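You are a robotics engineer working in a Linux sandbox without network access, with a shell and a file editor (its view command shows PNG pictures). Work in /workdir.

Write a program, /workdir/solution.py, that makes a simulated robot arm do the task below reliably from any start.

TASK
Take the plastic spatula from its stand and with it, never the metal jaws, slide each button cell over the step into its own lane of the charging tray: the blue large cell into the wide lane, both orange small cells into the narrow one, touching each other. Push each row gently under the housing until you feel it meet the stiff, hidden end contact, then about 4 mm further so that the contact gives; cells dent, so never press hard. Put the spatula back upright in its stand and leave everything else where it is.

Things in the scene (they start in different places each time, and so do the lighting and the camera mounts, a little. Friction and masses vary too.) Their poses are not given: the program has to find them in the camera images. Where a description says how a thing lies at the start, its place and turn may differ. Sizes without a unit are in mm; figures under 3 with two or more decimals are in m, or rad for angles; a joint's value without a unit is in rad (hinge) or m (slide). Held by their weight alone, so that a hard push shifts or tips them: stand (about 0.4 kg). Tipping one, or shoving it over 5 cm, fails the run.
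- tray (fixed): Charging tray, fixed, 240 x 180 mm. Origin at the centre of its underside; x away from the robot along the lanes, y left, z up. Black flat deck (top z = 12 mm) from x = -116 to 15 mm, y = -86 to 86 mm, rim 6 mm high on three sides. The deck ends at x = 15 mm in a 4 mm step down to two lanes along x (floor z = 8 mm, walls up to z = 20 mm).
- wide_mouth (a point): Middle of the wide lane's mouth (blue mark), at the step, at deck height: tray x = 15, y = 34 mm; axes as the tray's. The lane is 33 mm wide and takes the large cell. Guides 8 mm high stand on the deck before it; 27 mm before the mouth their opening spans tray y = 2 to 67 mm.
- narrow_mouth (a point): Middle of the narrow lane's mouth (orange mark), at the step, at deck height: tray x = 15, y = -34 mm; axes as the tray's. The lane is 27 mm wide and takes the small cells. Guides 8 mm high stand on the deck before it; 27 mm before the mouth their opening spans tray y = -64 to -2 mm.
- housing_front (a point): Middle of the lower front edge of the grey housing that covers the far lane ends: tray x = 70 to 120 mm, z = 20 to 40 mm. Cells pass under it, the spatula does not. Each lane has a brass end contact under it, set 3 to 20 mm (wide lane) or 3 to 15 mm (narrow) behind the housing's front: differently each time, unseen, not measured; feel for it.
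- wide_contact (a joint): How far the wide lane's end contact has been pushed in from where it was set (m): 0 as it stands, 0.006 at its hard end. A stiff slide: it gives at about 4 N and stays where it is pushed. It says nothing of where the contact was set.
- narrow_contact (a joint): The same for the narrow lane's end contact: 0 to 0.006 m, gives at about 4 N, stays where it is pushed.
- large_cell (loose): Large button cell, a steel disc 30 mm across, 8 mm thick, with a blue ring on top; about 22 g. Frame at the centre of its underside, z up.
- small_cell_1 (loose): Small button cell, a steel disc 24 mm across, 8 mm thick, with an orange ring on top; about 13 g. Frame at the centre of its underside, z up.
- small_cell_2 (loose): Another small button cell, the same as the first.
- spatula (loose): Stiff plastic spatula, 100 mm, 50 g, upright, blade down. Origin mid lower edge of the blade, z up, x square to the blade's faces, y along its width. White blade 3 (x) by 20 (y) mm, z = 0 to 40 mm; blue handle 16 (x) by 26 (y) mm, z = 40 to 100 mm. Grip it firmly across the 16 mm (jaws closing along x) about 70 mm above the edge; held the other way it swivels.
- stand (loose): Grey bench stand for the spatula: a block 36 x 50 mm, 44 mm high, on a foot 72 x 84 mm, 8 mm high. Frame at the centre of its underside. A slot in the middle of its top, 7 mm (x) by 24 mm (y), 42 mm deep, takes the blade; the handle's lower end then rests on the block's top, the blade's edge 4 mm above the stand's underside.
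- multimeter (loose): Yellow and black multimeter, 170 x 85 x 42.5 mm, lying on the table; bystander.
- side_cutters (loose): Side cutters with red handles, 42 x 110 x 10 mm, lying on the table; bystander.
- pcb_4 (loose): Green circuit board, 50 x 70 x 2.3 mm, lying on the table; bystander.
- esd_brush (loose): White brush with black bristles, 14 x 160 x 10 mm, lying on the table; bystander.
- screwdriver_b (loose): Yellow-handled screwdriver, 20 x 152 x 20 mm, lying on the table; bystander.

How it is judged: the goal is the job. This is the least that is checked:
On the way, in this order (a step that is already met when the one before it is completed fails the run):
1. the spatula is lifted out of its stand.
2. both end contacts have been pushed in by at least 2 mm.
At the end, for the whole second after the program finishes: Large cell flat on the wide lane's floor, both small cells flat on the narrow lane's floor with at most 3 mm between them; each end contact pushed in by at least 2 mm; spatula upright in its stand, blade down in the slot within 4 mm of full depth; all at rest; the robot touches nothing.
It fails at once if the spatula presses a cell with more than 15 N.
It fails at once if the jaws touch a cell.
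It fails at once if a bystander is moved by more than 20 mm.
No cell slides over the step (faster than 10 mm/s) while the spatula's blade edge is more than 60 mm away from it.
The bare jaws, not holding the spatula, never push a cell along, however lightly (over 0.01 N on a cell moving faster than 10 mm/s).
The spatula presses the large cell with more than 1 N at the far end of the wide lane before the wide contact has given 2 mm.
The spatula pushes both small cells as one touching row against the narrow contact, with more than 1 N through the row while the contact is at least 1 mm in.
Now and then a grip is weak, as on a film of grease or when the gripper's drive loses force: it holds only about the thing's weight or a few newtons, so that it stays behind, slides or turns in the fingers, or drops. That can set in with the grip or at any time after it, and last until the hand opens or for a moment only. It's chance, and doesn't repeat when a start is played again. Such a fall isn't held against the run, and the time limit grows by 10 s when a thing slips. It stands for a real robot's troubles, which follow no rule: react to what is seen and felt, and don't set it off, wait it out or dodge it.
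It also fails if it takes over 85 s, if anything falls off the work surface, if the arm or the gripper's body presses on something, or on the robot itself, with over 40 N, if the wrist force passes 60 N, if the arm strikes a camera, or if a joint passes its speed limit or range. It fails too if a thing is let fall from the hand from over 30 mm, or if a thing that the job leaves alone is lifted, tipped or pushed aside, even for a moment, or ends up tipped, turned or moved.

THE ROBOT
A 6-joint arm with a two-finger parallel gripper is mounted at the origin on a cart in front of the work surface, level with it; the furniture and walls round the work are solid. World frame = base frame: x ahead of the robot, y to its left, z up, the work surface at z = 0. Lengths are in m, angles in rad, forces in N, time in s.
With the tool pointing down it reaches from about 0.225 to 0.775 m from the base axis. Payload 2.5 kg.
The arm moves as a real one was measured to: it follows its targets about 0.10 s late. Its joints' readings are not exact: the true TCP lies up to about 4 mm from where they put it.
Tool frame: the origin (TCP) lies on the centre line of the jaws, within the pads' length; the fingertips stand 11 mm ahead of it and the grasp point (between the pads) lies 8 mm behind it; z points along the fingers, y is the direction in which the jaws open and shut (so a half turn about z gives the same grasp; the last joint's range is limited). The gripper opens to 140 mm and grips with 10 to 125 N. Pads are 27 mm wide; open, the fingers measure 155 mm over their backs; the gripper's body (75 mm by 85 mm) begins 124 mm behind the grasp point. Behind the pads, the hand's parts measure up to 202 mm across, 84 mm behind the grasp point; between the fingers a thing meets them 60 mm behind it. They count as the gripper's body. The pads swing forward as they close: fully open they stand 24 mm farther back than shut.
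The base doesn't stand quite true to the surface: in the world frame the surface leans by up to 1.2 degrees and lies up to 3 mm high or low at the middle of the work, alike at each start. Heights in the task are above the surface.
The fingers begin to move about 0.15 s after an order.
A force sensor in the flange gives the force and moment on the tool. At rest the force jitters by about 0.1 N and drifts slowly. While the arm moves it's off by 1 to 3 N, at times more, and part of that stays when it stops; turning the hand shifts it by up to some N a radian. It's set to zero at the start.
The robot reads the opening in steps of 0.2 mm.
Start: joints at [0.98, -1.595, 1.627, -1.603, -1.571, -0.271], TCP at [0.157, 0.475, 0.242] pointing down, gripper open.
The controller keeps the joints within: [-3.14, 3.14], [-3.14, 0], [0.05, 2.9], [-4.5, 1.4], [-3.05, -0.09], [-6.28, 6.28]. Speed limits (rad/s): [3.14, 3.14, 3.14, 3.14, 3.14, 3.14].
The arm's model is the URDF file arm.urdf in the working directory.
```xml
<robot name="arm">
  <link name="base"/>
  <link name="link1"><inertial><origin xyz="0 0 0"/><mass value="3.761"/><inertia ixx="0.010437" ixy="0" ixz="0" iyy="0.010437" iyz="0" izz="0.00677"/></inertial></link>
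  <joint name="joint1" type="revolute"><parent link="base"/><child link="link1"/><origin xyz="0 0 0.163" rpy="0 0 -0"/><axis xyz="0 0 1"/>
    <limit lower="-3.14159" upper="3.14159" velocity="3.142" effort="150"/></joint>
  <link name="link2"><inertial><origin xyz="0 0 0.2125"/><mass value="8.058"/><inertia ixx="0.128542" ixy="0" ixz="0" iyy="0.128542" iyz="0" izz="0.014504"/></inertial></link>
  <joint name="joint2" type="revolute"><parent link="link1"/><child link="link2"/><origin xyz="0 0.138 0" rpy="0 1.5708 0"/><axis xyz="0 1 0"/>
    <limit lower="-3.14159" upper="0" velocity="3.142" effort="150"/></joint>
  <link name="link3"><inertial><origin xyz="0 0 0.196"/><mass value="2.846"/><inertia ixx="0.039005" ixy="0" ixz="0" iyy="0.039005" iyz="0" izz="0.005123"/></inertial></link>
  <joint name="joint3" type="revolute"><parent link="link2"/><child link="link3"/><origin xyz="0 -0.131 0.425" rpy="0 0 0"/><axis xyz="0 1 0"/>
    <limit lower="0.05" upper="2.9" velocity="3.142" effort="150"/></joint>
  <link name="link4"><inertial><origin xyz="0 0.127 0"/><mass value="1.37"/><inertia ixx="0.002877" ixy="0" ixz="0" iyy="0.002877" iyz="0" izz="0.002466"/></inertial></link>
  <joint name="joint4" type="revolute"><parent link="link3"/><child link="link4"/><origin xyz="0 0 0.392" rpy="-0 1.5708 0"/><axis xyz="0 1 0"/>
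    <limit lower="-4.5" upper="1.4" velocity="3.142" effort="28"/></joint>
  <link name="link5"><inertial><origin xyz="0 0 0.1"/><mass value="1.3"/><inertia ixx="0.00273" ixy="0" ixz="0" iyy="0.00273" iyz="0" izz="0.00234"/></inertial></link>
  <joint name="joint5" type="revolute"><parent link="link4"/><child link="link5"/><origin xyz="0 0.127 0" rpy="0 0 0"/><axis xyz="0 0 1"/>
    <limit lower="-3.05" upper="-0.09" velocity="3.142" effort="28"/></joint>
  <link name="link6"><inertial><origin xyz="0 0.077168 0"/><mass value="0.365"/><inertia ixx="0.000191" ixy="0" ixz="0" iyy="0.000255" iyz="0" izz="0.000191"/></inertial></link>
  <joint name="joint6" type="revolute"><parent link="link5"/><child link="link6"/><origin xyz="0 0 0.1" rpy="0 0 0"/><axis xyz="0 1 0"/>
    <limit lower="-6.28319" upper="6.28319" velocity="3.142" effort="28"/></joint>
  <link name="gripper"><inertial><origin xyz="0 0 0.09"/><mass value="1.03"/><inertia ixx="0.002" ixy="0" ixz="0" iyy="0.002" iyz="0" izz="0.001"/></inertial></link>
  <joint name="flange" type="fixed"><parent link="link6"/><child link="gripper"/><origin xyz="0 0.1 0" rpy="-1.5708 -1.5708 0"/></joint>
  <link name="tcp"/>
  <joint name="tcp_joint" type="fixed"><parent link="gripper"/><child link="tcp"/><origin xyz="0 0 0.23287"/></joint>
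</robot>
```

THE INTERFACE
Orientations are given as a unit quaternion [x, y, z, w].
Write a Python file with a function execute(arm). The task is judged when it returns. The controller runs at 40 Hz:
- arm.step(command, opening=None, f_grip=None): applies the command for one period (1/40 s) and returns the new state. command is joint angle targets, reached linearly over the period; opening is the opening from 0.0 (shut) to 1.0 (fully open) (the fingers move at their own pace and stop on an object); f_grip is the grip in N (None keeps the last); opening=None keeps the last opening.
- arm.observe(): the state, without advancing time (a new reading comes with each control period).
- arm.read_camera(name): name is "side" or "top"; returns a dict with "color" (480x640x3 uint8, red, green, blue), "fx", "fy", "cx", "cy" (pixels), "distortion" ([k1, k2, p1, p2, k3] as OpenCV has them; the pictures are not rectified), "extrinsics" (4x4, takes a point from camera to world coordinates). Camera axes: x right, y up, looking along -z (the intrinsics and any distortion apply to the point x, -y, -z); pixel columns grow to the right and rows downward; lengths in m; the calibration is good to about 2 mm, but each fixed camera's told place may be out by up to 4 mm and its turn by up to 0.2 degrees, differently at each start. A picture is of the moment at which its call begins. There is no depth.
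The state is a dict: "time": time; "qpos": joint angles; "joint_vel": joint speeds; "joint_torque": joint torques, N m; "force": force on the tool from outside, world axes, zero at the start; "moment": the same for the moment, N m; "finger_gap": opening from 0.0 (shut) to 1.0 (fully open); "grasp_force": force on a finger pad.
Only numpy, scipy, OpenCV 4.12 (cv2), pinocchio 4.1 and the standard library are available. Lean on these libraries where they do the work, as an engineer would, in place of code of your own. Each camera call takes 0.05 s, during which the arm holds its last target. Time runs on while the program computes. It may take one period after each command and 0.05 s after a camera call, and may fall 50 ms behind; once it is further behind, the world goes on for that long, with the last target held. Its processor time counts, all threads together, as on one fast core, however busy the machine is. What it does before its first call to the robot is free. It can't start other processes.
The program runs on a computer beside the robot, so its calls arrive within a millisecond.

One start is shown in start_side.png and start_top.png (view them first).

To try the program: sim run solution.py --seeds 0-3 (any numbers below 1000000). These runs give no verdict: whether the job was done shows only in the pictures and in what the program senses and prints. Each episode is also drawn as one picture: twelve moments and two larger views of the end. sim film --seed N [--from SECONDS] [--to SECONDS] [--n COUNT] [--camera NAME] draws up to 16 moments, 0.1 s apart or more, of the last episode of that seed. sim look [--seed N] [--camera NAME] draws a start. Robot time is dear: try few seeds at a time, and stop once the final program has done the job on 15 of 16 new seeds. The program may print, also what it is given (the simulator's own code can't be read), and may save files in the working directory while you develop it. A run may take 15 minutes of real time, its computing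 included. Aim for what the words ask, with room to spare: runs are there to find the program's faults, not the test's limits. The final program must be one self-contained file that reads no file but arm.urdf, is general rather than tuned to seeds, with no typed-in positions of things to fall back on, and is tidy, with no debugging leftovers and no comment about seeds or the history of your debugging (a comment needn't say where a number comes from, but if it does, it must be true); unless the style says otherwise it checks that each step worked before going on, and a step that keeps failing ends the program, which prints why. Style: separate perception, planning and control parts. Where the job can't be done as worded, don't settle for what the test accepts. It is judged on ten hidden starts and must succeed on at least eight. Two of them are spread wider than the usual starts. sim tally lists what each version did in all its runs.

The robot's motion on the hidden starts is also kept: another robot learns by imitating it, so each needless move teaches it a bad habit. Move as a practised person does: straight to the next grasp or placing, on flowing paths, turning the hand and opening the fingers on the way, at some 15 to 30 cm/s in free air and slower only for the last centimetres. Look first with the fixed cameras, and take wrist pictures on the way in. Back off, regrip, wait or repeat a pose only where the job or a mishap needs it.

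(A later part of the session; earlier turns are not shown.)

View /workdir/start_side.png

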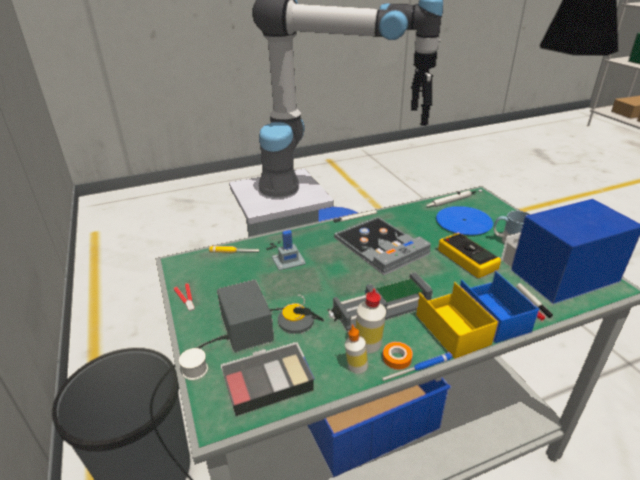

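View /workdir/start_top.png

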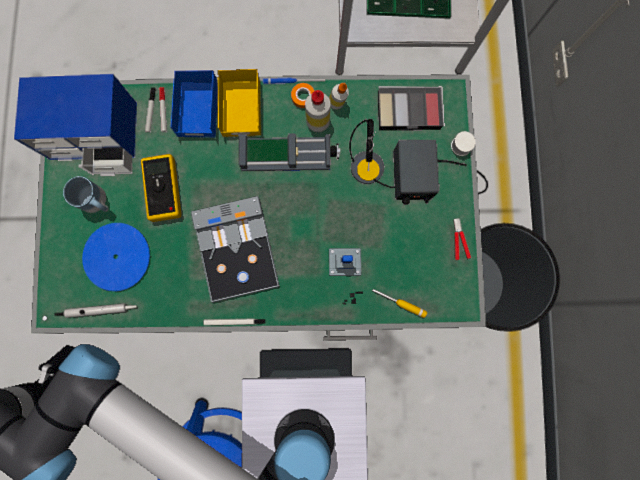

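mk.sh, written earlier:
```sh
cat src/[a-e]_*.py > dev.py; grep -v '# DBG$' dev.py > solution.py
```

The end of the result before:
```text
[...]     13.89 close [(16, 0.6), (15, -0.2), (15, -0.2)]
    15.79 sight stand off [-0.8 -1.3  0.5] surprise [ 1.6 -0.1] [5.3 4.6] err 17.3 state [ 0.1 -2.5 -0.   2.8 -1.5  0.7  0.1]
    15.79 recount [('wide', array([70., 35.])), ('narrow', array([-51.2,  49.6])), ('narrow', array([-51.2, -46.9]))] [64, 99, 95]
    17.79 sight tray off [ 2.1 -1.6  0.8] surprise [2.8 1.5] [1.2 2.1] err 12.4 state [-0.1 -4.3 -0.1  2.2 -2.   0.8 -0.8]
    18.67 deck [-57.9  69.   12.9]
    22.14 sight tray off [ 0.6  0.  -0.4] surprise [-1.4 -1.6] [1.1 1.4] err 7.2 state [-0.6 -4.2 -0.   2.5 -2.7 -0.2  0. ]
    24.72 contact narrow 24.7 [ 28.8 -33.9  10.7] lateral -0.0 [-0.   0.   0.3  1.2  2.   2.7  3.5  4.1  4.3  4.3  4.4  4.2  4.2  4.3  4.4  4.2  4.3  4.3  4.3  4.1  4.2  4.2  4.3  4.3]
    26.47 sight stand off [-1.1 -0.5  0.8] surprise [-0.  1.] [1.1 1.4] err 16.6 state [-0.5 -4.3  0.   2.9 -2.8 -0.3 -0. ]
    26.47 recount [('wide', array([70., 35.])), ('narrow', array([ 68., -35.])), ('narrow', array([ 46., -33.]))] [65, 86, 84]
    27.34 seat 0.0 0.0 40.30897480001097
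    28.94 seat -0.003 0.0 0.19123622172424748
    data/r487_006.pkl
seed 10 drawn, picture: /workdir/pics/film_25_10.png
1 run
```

```bash
cd /workdir; python - <<'E'
from sub import sub
sub('src/b_see.py',
("if area[best] < area[near].max(initial=-np.inf) + 170:","if area[best] < area[near].max(initial=0) + 170:"),
("    def doubt_grip(",'''    def felt_handle(self, hand, ahead, noise):
        """The closing jaws found the standing spatula this far ahead of their middle."""
        surprise = ahead - apply(inv(hand), self.pose_of("stand")[:3, 3])[0]
        self.update(hand[:3, 0] @ self.shift_of("stand"), surprise, [noise])

    def doubt_grip('''),
("    BLADE_MIDDLE = np.array([0, 0, 20 * MM])\n","    BLADE_MIDDLE = np.array([0, 0, 20 * MM])\n"),
)
sub('src/e_job.py',
("        expected, slope = belief.blade_from(name, hand)\n        surprise, slope = axes @ (seen - self.side_view[name][:3, 3] - expected), axes @ slope\n",
 "        expected, slope = belief.blade_from(name, hand)\n        surprise = axes @ (seen - self.side_view[name][:3, 3] - expected) - (0, SEEN_TOO_HIGH)\n        slope = axes @ slope\n"),
("MOST_MISHAPS","SEEN_TOO_HIGH = 0.9 * MM  # bias of the blade's fit, from comparing it with where pushed cells lay\nMOST_MISHAPS",) if 0 else ("MOST_MISHAPS = 10","SEEN_TOO_HIGH = 0.9 * MM  # bias of the blade's fit, from comparing it with where pushed cells lay\nMOST_MISHAPS = 10"),
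(("    def close_jaws","    def let_go"),'''    def close_jaws(self, width=16 * MM):
        """Close on the handle, gently enough not to kick what holds it.

        Returns how far ahead of the jaws' middle a pad first felt the handle; 0 if both met it at once.
        """
        robot = self.robot
        robot.set_jaws(0, 0.08)
        robot.wait(0.15)
        robot.tare()
        touches = []

        def closed():
            force = robot.force() @ robot.hand()[:3, 0]
            if abs(force) > 0.25 and robot.gap > width + 2 * MM:
                touches.append(np.sign(force) * (robot.gap + 1 * MM - width) / 2)
            return robot.gap < width + 1 * MM or robot.firm

        robot.wait(0.7, closed)
        robot.wait(0.15, lambda: robot.firm)
        robot.wait(0.05)
        self.say("close", np.array(touches) / MM)  # DBG
        self.check_held()
        return touches[0] if touches else 0.0

'''),
(("    def take_spatula","    def seat_spatula"),'''    def take_spatula(self):
        """Grip the spatula in its stand and lift it clear."""
        robot, belief = self.robot, self.belief
        hand = self.slot() @ pose((0, 0, GRIP_HEIGHT))
        grasp = to_vector(hand)
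        beside = np.linalg.norm(robot.target[:2] - grasp[:2]) > 10 * MM
        robot.set_jaws(JAWS_CLEAR, 0.1)
        robot.move([raised(grasp, 0.125), grasp] if beside else [grasp], [70 * MM], slowing_to(grasp, 0.04))
        belief.gripped_in_stand(hand)
        self.holding = True
        ahead = self.close_jaws()
        if self.first_grasp is None:
            self.first_grasp = hand
            belief.felt_handle(hand, ahead, 0.7 * MM if ahead else 1.3 * MM)
        self.carry([raised(grasp, CARRY_HEIGHT - SEATED)], [])
        self.scene.sight()
        belief.doubt_grip(0.5 * MM, 1.2 * MM)

    def slot(self):
        """The seated spatula's pose. An off-centre grip shoves the stand along once the slot's play is used up."""
        slot = self.belief.pose_of("stand") @ pose((0, 0, SEATED))
        if self.first_grasp is None:
            return slot
        ahead = apply(inv(self.first_grasp), slot[:3, 3])[0]
        return slot @ pose((np.clip(0.8 * ahead, -1.8 * MM, 1.8 * MM) - ahead, 0, 0))

'''),
("        self.grasp = None  # the hand's pose when it took the spatula from the stand","        self.first_grasp = None  # the hand's pose at the first grip since the stand was last seen"),
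("        fallen = scene.find_spatula()\n","        fallen = scene.find_spatula()\n        self.first_grasp = None\n"),
(("        if np.linalg.norm(apply(moved","        if upright"),'''        for poses in (self.top_view, self.side_view, self.belief.first):
            poses["stand"] = moved @ poses["stand"]
'''),
('''        if np.all(np.abs(self.face_on_tray(robot.hand())[:2]) < (0.13, 0.10)):
            self.pushes = None
''',''),
('''        if not sound or abs(self.belief.offset[1]) > 6 * MM:
            self.put_back() if over_stand else self.regrip()
''','''        sound = sound and abs(self.belief.offset[1]) < 6 * MM
        over_tray = np.all(np.abs(self.face_on_tray(robot.hand())[:2]) < (0.13, 0.10))
        if over_tray and not (sound and isinstance(mishap, WeakGrip)):
            self.pushes = None  # the blade may have moved cells
        if not sound and over_stand:
            self.put_back()
        elif not sound:
            self.regrip()
'''))
E
sh mk.sh; mkdir -p looks; for s in $(seq 100 147); do f=$(sim look --seed $s --camera top | sed 's/picture: //'); mv $f looks/$s.png; done
cat > t8.py <<'E'
exec(open('dev.py').read())
import pickle,glob
np.set_printoptions(precision=0,suppress=True,linewidth=200)
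d=pickle.load(open('data/g0_889.pkl','rb'))['top'][0]; o=[];A=[]
for f in sorted(glob.glob('looks/*')):
    im=cv2.imread(f); d['color']=im[...,::-1]; top=Picture(d)
    try:
        a=fit_tray(top,search_tray(top)); s=fit_stand(top,search_stand(top,on_bench(a))); find_cells.peaks=[]; c=find_cells(top,on_bench(a)); P=plan_pushes(c)
    except Failure as e: print(f,e); continue
    A.append(np.r_[a*K3,s*K3,min(find_cells.peaks),len(c),len(P),min(x.xy[0] for x in c)*1e3,max(x.xy[0] for x in c)*1e3,max(abs(x.xy[1]) for x in c)*1e3,max(abs(p.track[0,2]) for p in P)*57.3])
    im=cv2.resize(im,None,fx=2,fy=2)
    for faces,T in [(TRAY[4:5],on_bench(a)),(STAND[4:5],on_bench(s))]+[(CELLS[x.lane][12:13],on_bench(a)@pose((*x.xy,DECK))) for x in c]:
        cv2.polylines(im,[(top.project(apply(T,faces[0][0]))*2+.5).round().astype('i4')],True,(0,0,255))
    o.append(cv2.resize(im[320:680,300:900],(266,160),interpolation=3))
A=np.array(A); print(A.min(0),A.max(0),sep='\n')
o+=[o[0]*0]*(-len(o)%6); cv2.imwrite('m.png',np.vstack([np.hstack(o[i:i+6]) for i in range(0,len(o),6)]))
E
python t8.py
```

View /workdir/m.png

```text
looks/119.png there is no room to push the cells to their lanes
[ 422.  -38.  -13.  383. -365.  -24.   39.    3.    3.  -85.  -68.   39.   25.]
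[538. 251.  12. 507. -62.  19.  75.   3.   4. -54. -23.  57. 180.]
```

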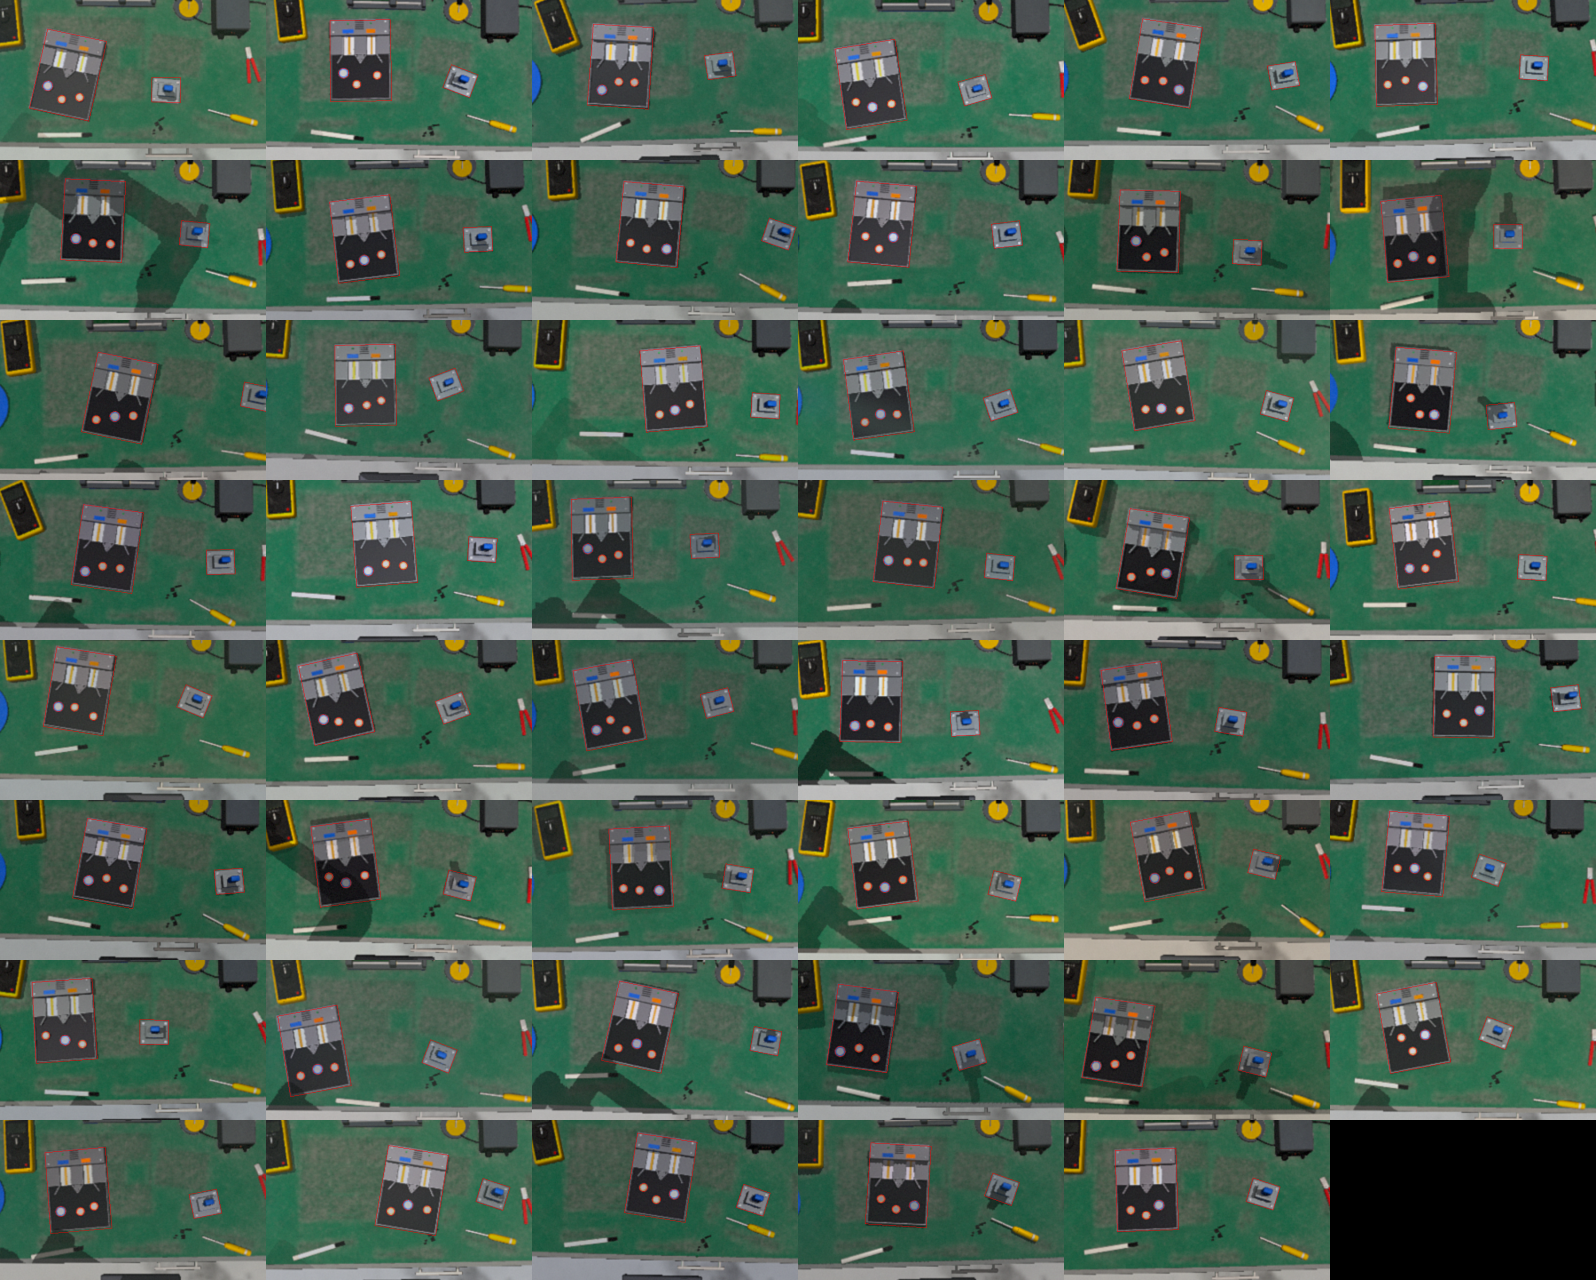

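```bash
cd /workdir; cat > t9.py <<'E'
exec(open('dev.py').read())
import pickle,glob
np.set_printoptions(precision=0,suppress=True,linewidth=200)
d=pickle.load(open('data/g0_889.pkl','rb'))['top'][0]; A=[]
for f in sorted(glob.glob('looks/*')):
    im=cv2.imread(f); d['color']=im[...,::-1]; top=Picture(d)
    a=fit_tray(top,search_tray(top)); c=find_cells(top,on_bench(a)); A.append([x.xy*1e3 for x in c])
    try: n=len(plan_pushes(c))
    except Failure: n=0
    if n!=3 or max(x.xy[0] for x in c)>-.036: print(f,n,*A[-1])
A=np.array(A); print(np.sort(A[...,0].ravel())); print(np.sort(A[...,1].ravel()))
im=cv2.imread('looks/119.png'); cv2.imwrite('m.png',cv2.resize(im[170:330,170:370],None,fx=5,fy=5,interpolation=2))
E
python t9.py
```

View /workdir/m.png

```text
looks/110.png 3 [-31.  35.] [-62. -48.] [-76.   3.]
looks/117.png 3 [-70. -41.] [-28.  32.] [-73.   1.]
looks/119.png 0 [15. -5.]
looks/121.png 3 [-31.  40.] [-61.  -2.] [-51. -50.]
looks/124.png 3 [-65.  47.] [-32. -36.] [-71.   2.]
looks/132.png 3 [-60.   5.] [-45. -52.] [-36.  52.]
looks/141.png 3 [-81.  52.] [-67.  -2.] [-35. -44.]
looks/142.png 4 [-28. -31.] [-23.  39.] [-68.  13.]
Traceback (most recent call last):
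  File "/workdir/t9.py", line 11, in <module>
    A=np.array(A); print(np.sort(A[...,0].ravel())); print(np.sort(A[...,1].ravel()))
ValueError: setting an array element with a sequence. The requested array has an inhomogeneous shape after 1 dimensions. The detected shape was (48,) + inhomogeneous part.
```

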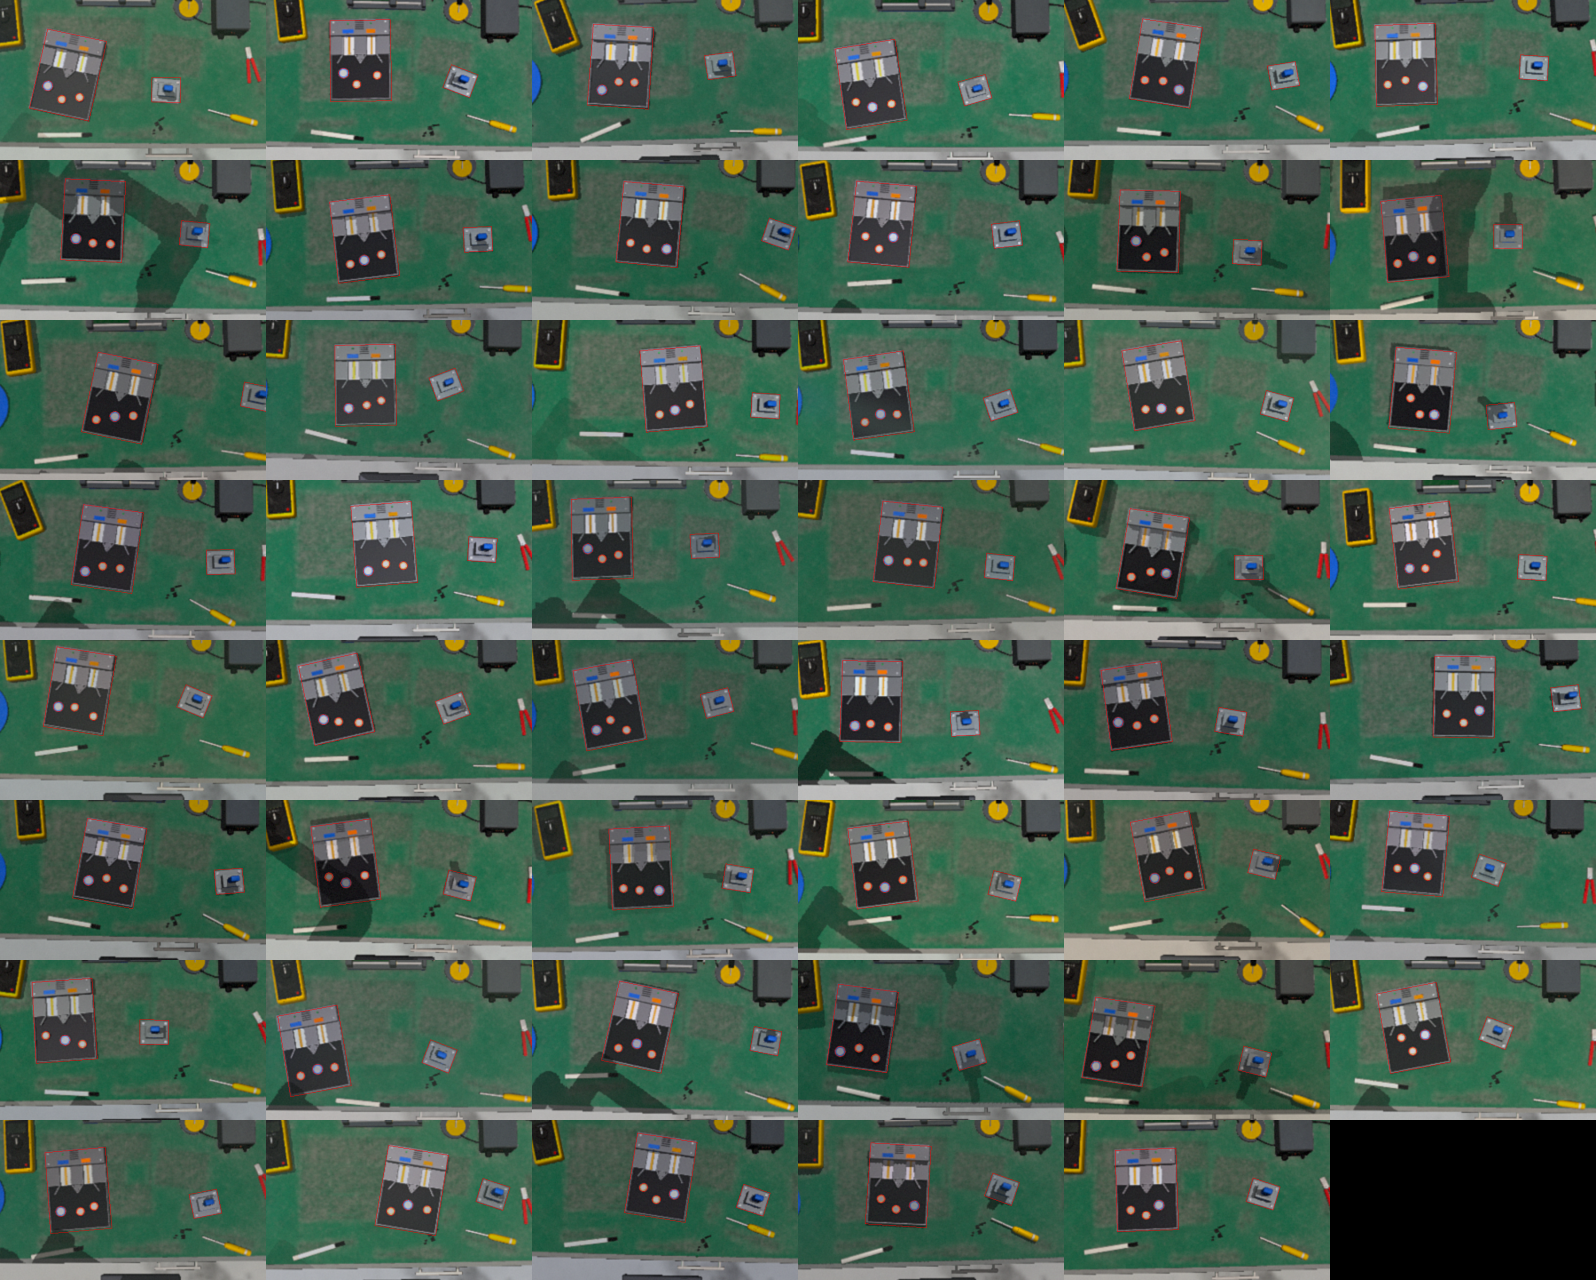

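```bash
cd /workdir; cat > t9.py <<'E'
exec(open('dev.py').read().replace("    if best[1] is None:\n        raise Failure(\"the tray","    search_tray.s=best[0]\n    if best[1] is None:\n        raise Failure(\"the tray"))
import pickle,glob
np.set_printoptions(precision=2,suppress=True,linewidth=200)
d=pickle.load(open('data/g0_889.pkl','rb'))['top'][0]; S=[]
for f in sorted(glob.glob('looks/*')):
    im=cv2.imread(f); d['color']=im[...,::-1]; top=Picture(d); g=search_tray(top); S.append(search_tray.s)
    if '119' in f: print(g,search_tray.s,fit_tray(top,g))
print(np.sort(S))
cv2.imwrite('m.png',np.hstack([cv2.resize(cv2.imread('looks/%d.png'%i)[130:370,130:400],None,fx=3,fy=3,interpolation=2) for i in (119,142)]))
E
python t9.py
```

View /workdir/m.png

```text
(np.float64(0.5075000000000003), np.float64(-0.5325), np.float64(0.10471975511965978)) 0.6705451607704163 [ 0.51 -0.54  0.13]
[0.65 0.67 0.68 0.68 0.69 0.69 0.71 0.71 0.72 0.73 0.73 0.73 0.73 0.73 0.74 0.74 0.74 0.74 0.75 0.75 0.75 0.75 0.75 0.76 0.76 0.76 0.76 0.76 0.76 0.76 0.76 0.77 0.77 0.77 0.77 0.77 0.78 0.78 0.78
 0.78 0.78 0.79 0.79 0.79 0.8  0.8  0.83 0.85]
```

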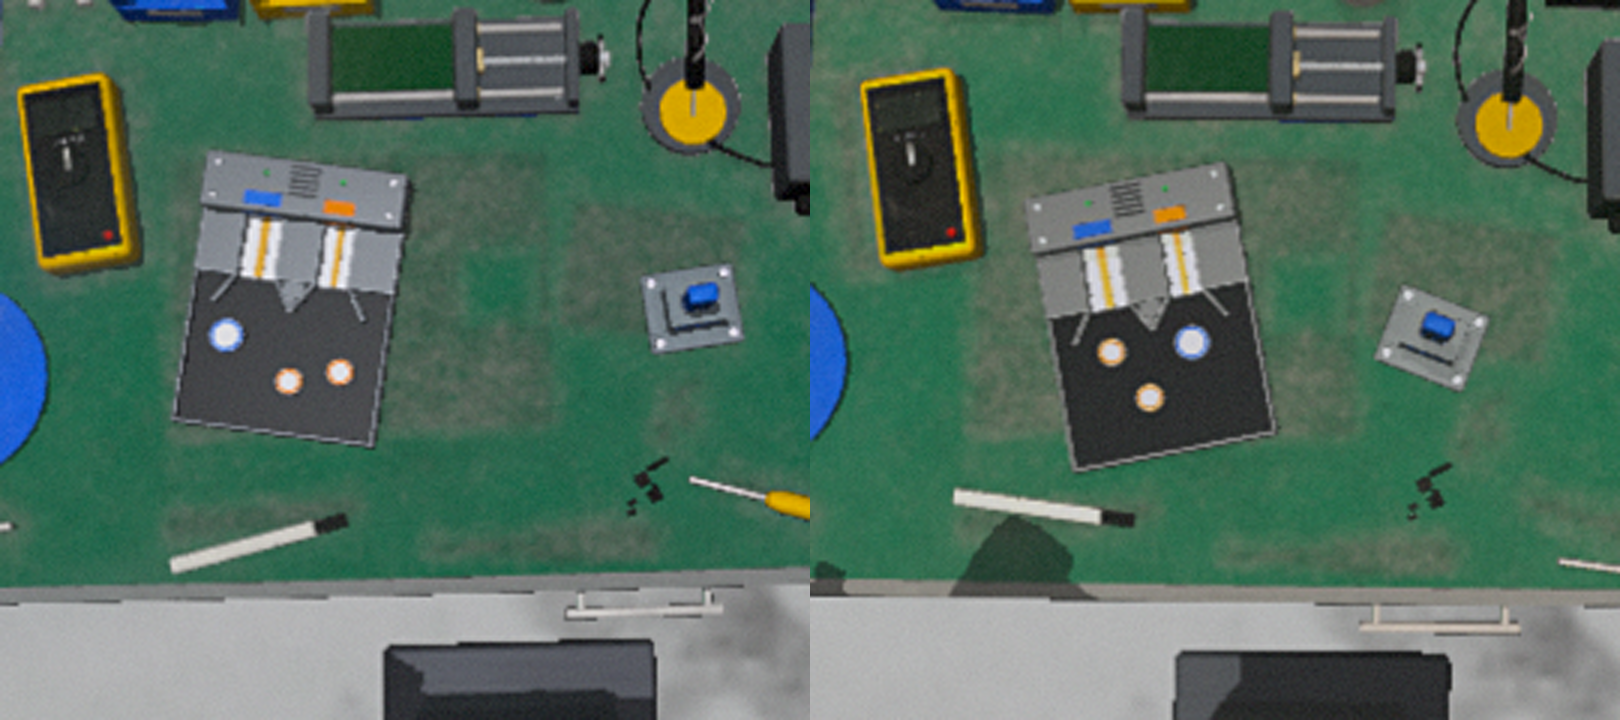

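```bash
cd /workdir; python - <<'E'
from sub import sub
sub('src/b_see.py',
(("def search_tray","def search_stand"),'''def search_tray(top):
    """Rough (x, y, yaw) of the tray, by matching its pattern of brightness and colour."""
    pitch = 5 * MM
    xs, ys = np.arange(0.15, 0.82, pitch), np.arange(-0.6, 0.6, pitch)
    features = np.array([[0.33, 0.33, 0.33], [-0.8, 1.6, -0.8], [0.8, 0, -0.8]], np.float32).T
    view = top.plan_view(np.eye(4), xs, ys, 16 * MM) @ features
    colours = {"deck": (40, 40, 40), "lane": (200, 200, 200), "strip": (200, 160, 50),
               "blue": (30, 100, 200), "orange": (230, 120, 0), "vent": (90, 90, 90)}
    best = (0.45, None)
    search_tray.other = 0  # DBG
    for yaw in np.radians(np.arange(-48, 49, 6)):
        pattern = np.full((256, 256, 3), (60, 110, 80), np.uint8)
        for corners, _, (name, side) in TRAY:
            if side == "top":
                outline = apply(pose(yaw=yaw), corners)[:, 1::-1] / pitch * 4 + 127.5
                cv2.fillConvexPoly(pattern, np.round(outline).astype(np.int32), colours.get(name, (125, 125, 125)))
        pattern = cv2.resize(pattern, (64, 64), interpolation=cv2.INTER_AREA)[6:-6, 8:-8] @ features
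        _, score, _, (j, i) = cv2.minMaxLoc(cv2.matchTemplate(view, pattern, cv2.TM_CCOEFF_NORMED))
        m = cv2.matchTemplate(view, pattern, cv2.TM_CCOEFF_NORMED) if 'LOOKS' in globals() else np.zeros((9, 9), 'f4'); cv2.circle(m, (j, i), 16, 0, -1); search_tray.other = max(search_tray.other, m.max())  # DBG
        if score > best[0]:
            best = (score, (xs[i] + 25.5 * pitch, ys[j] + 23.5 * pitch, yaw))
    search_tray.s = best[0]  # DBG
    if best[1] is None:
        raise Failure("the tray is not to be seen")
    return best[1]


'''))
sub('src/c_plan.py',
(".sum(1) - face[:, -1, 0]",".sum(1)"),
("    return Routes(cell, axle[gentle], yaws[gentle], standoff)","    routes = Routes(cell, axle[gentle], yaws[gentle], standoff)\n    routes.cost += STEP_X - routes.tracks[:, -1, 0]\n    return routes"),
("np.arange(-130, 131, 5)","np.arange(-140, 141, 5)"),
(("def best_order","def stroke("),'''def best_order(routes):
    """Cost and pushes of the best order for taking each cell along one of its routes."""
    best = (np.inf, None)
    for order in itertools.permutations(routes):
        choices = [routes[cell].best(order[i + 1:]) for i, cell in enumerate(order)]
        cost = sum(cost for cost, _ in choices)
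        if cost < best[0]:
            best = (cost, [Push(cell, routes[cell].tracks[i]) for cell, (_, i) in zip(order, choices)])
    return best


def clearing_pushes(cells, standoff):
    """Costs and pushes of the short straight moves that are open to the cells, most promising first."""
    t = np.linspace(0, 1, 12)[:, None]
    options = []
    for cell, distance, yaw in itertools.product(cells, (20 * MM, 40 * MM), np.radians(np.arange(-180, 180, 20))):
        axle = cell.xy + (AXLE * cell.lane.radius + distance * t) * heading(yaw)
        route = Routes(cell, axle[None], np.full((1, len(t)), yaw), standoff)
        cost, _ = route.best([other for other in cells if other is not cell])
        moved = Cell(cell.lane, route.centres[0, -1])
        if np.isfinite(cost) and moved.xy[0] < -30 * MM:
            track = np.vstack([route.tracks[0], route.tracks[0, -1] - np.r_[3 * MM * heading(yaw), 0]])
            if abs(yaw) > np.pi / 2:  # push with the blade's back and spare the hand half a turn
                track -= np.r_[2 * BLADE_HALF[0] * heading(yaw), np.sign(yaw) * np.pi]
            options.append((cost + 2 * abs(moved.xy[1] - cell.lane.y), cost, Push(cell, track, moved)))
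    return [option[1:] for option in sorted(options, key=lambda option: option[0])]


def plan_pushes(cells):
    """Pushes for all the cells; if they block each other, one is first moved out of the way."""
    for standoff in (8 * MM, 4 * MM):
        routes = {cell: routes_to_lane(cell, standoff) for cell in cells}
        best = best_order(routes)
        if best[1] is not None:
            return best[1]
        for tried, (cost, push) in enumerate(clearing_pushes(cells, standoff)):
            after = {cell: routes[cell] for cell in cells if cell is not push.cell}
            rest, pushes = best_order({**after, push.parks_at: routes_to_lane(push.parks_at, standoff)})
            if cost + rest < best[0]:
                best = (cost + rest, [push] + pushes)
            if best[1] is not None and tried >= 10:
                break
        if best[1] is not None:
            return best[1]
    raise Failure("there is no room to push the cells to their lanes")


'''))
sub('t4.py',("rng.uniform(-92,-32) if wide else rng.uniform(-85,-40),y+rng.uniform(-1,1)*(9 if wide else 6)","rng.uniform(-95,-18) if wide else rng.uniform(-85,-25),y+rng.uniform(-1,1)*(16 if wide else 10)"),("zip(lanes,(-47,0,47))]","zip(lanes,(-45,0,45))]\n    if any(to_wall(c.xy)<c.lane.radius+.004 for c in cells) or any(np.linalg.norm(a.xy-b.xy)<a.lane.radius+b.lane.radius+.008 for a,b in itertools.combinations(cells,2)): continue"),("range(200)","range(600)"),("it>=100","it>=300"),("len(o)<12 or (len(P)>3 or it>190) and len(o)<18","len(P)>3 and len(o)<8 or max(abs(p.track[0,2]) for p in P)>1.9 and len(P)==3 and it>200 and len(o)<16"),("print(fail,","o+=[o[0]]*16;print(len(ts),fail,"))
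sub('t9.py',("exec(open","LOOKS=1\nexec(open"),("S.append(search_tray.s)","S.append((search_tray.s,search_tray.other))"),("print(np.sort(S))","print(np.sort(S,axis=0).T)"))
E
sh mk.sh; python t9.py; python t8.py; python t4.py
```

View /workdir/m.png

```text
(np.float64(0.5025000000000002), np.float64(0.1875000000000006), np.float64(-0.10471975511965978)) 0.7180902361869812 [ 0.5   0.19 -0.15]
[[0.68 0.72 0.72 0.73 0.73 0.73 0.74 0.74 0.75 0.75 0.75 0.76 0.76 0.76 0.76 0.77 0.77 0.78 0.78 0.78 0.78 0.78 0.78 0.78 0.78 0.78 0.78 0.78 0.79 0.79 0.79 0.79 0.79 0.79 0.8  0.8  0.8  0.81 0.81
  0.81 0.81 0.81 0.81 0.82 0.82 0.82 0.82 0.82]
 [0.29 0.3  0.31 0.31 0.31 0.31 0.32 0.32 0.32 0.32 0.32 0.32 0.33 0.33 0.33 0.33 0.33 0.33 0.33 0.34 0.34 0.34 0.34 0.34 0.35 0.35 0.35 0.35 0.35 0.35 0.36 0.36 0.36 0.36 0.36 0.36 0.37 0.37 0.37
  0.38 0.4  0.4  0.4  0.41 0.41 0.41 0.42 0.42]]
[ 422.  -38.  -13.  383. -365.  -24.   39.    3.    3.  -85.  -68.   39.   25.]
[538. 251.  12. 507. -62.  19.  75.   3.   4. -54. -23.  57. 125.]
449 0 24 [0.03273249 0.18245564 0.56656265]
```

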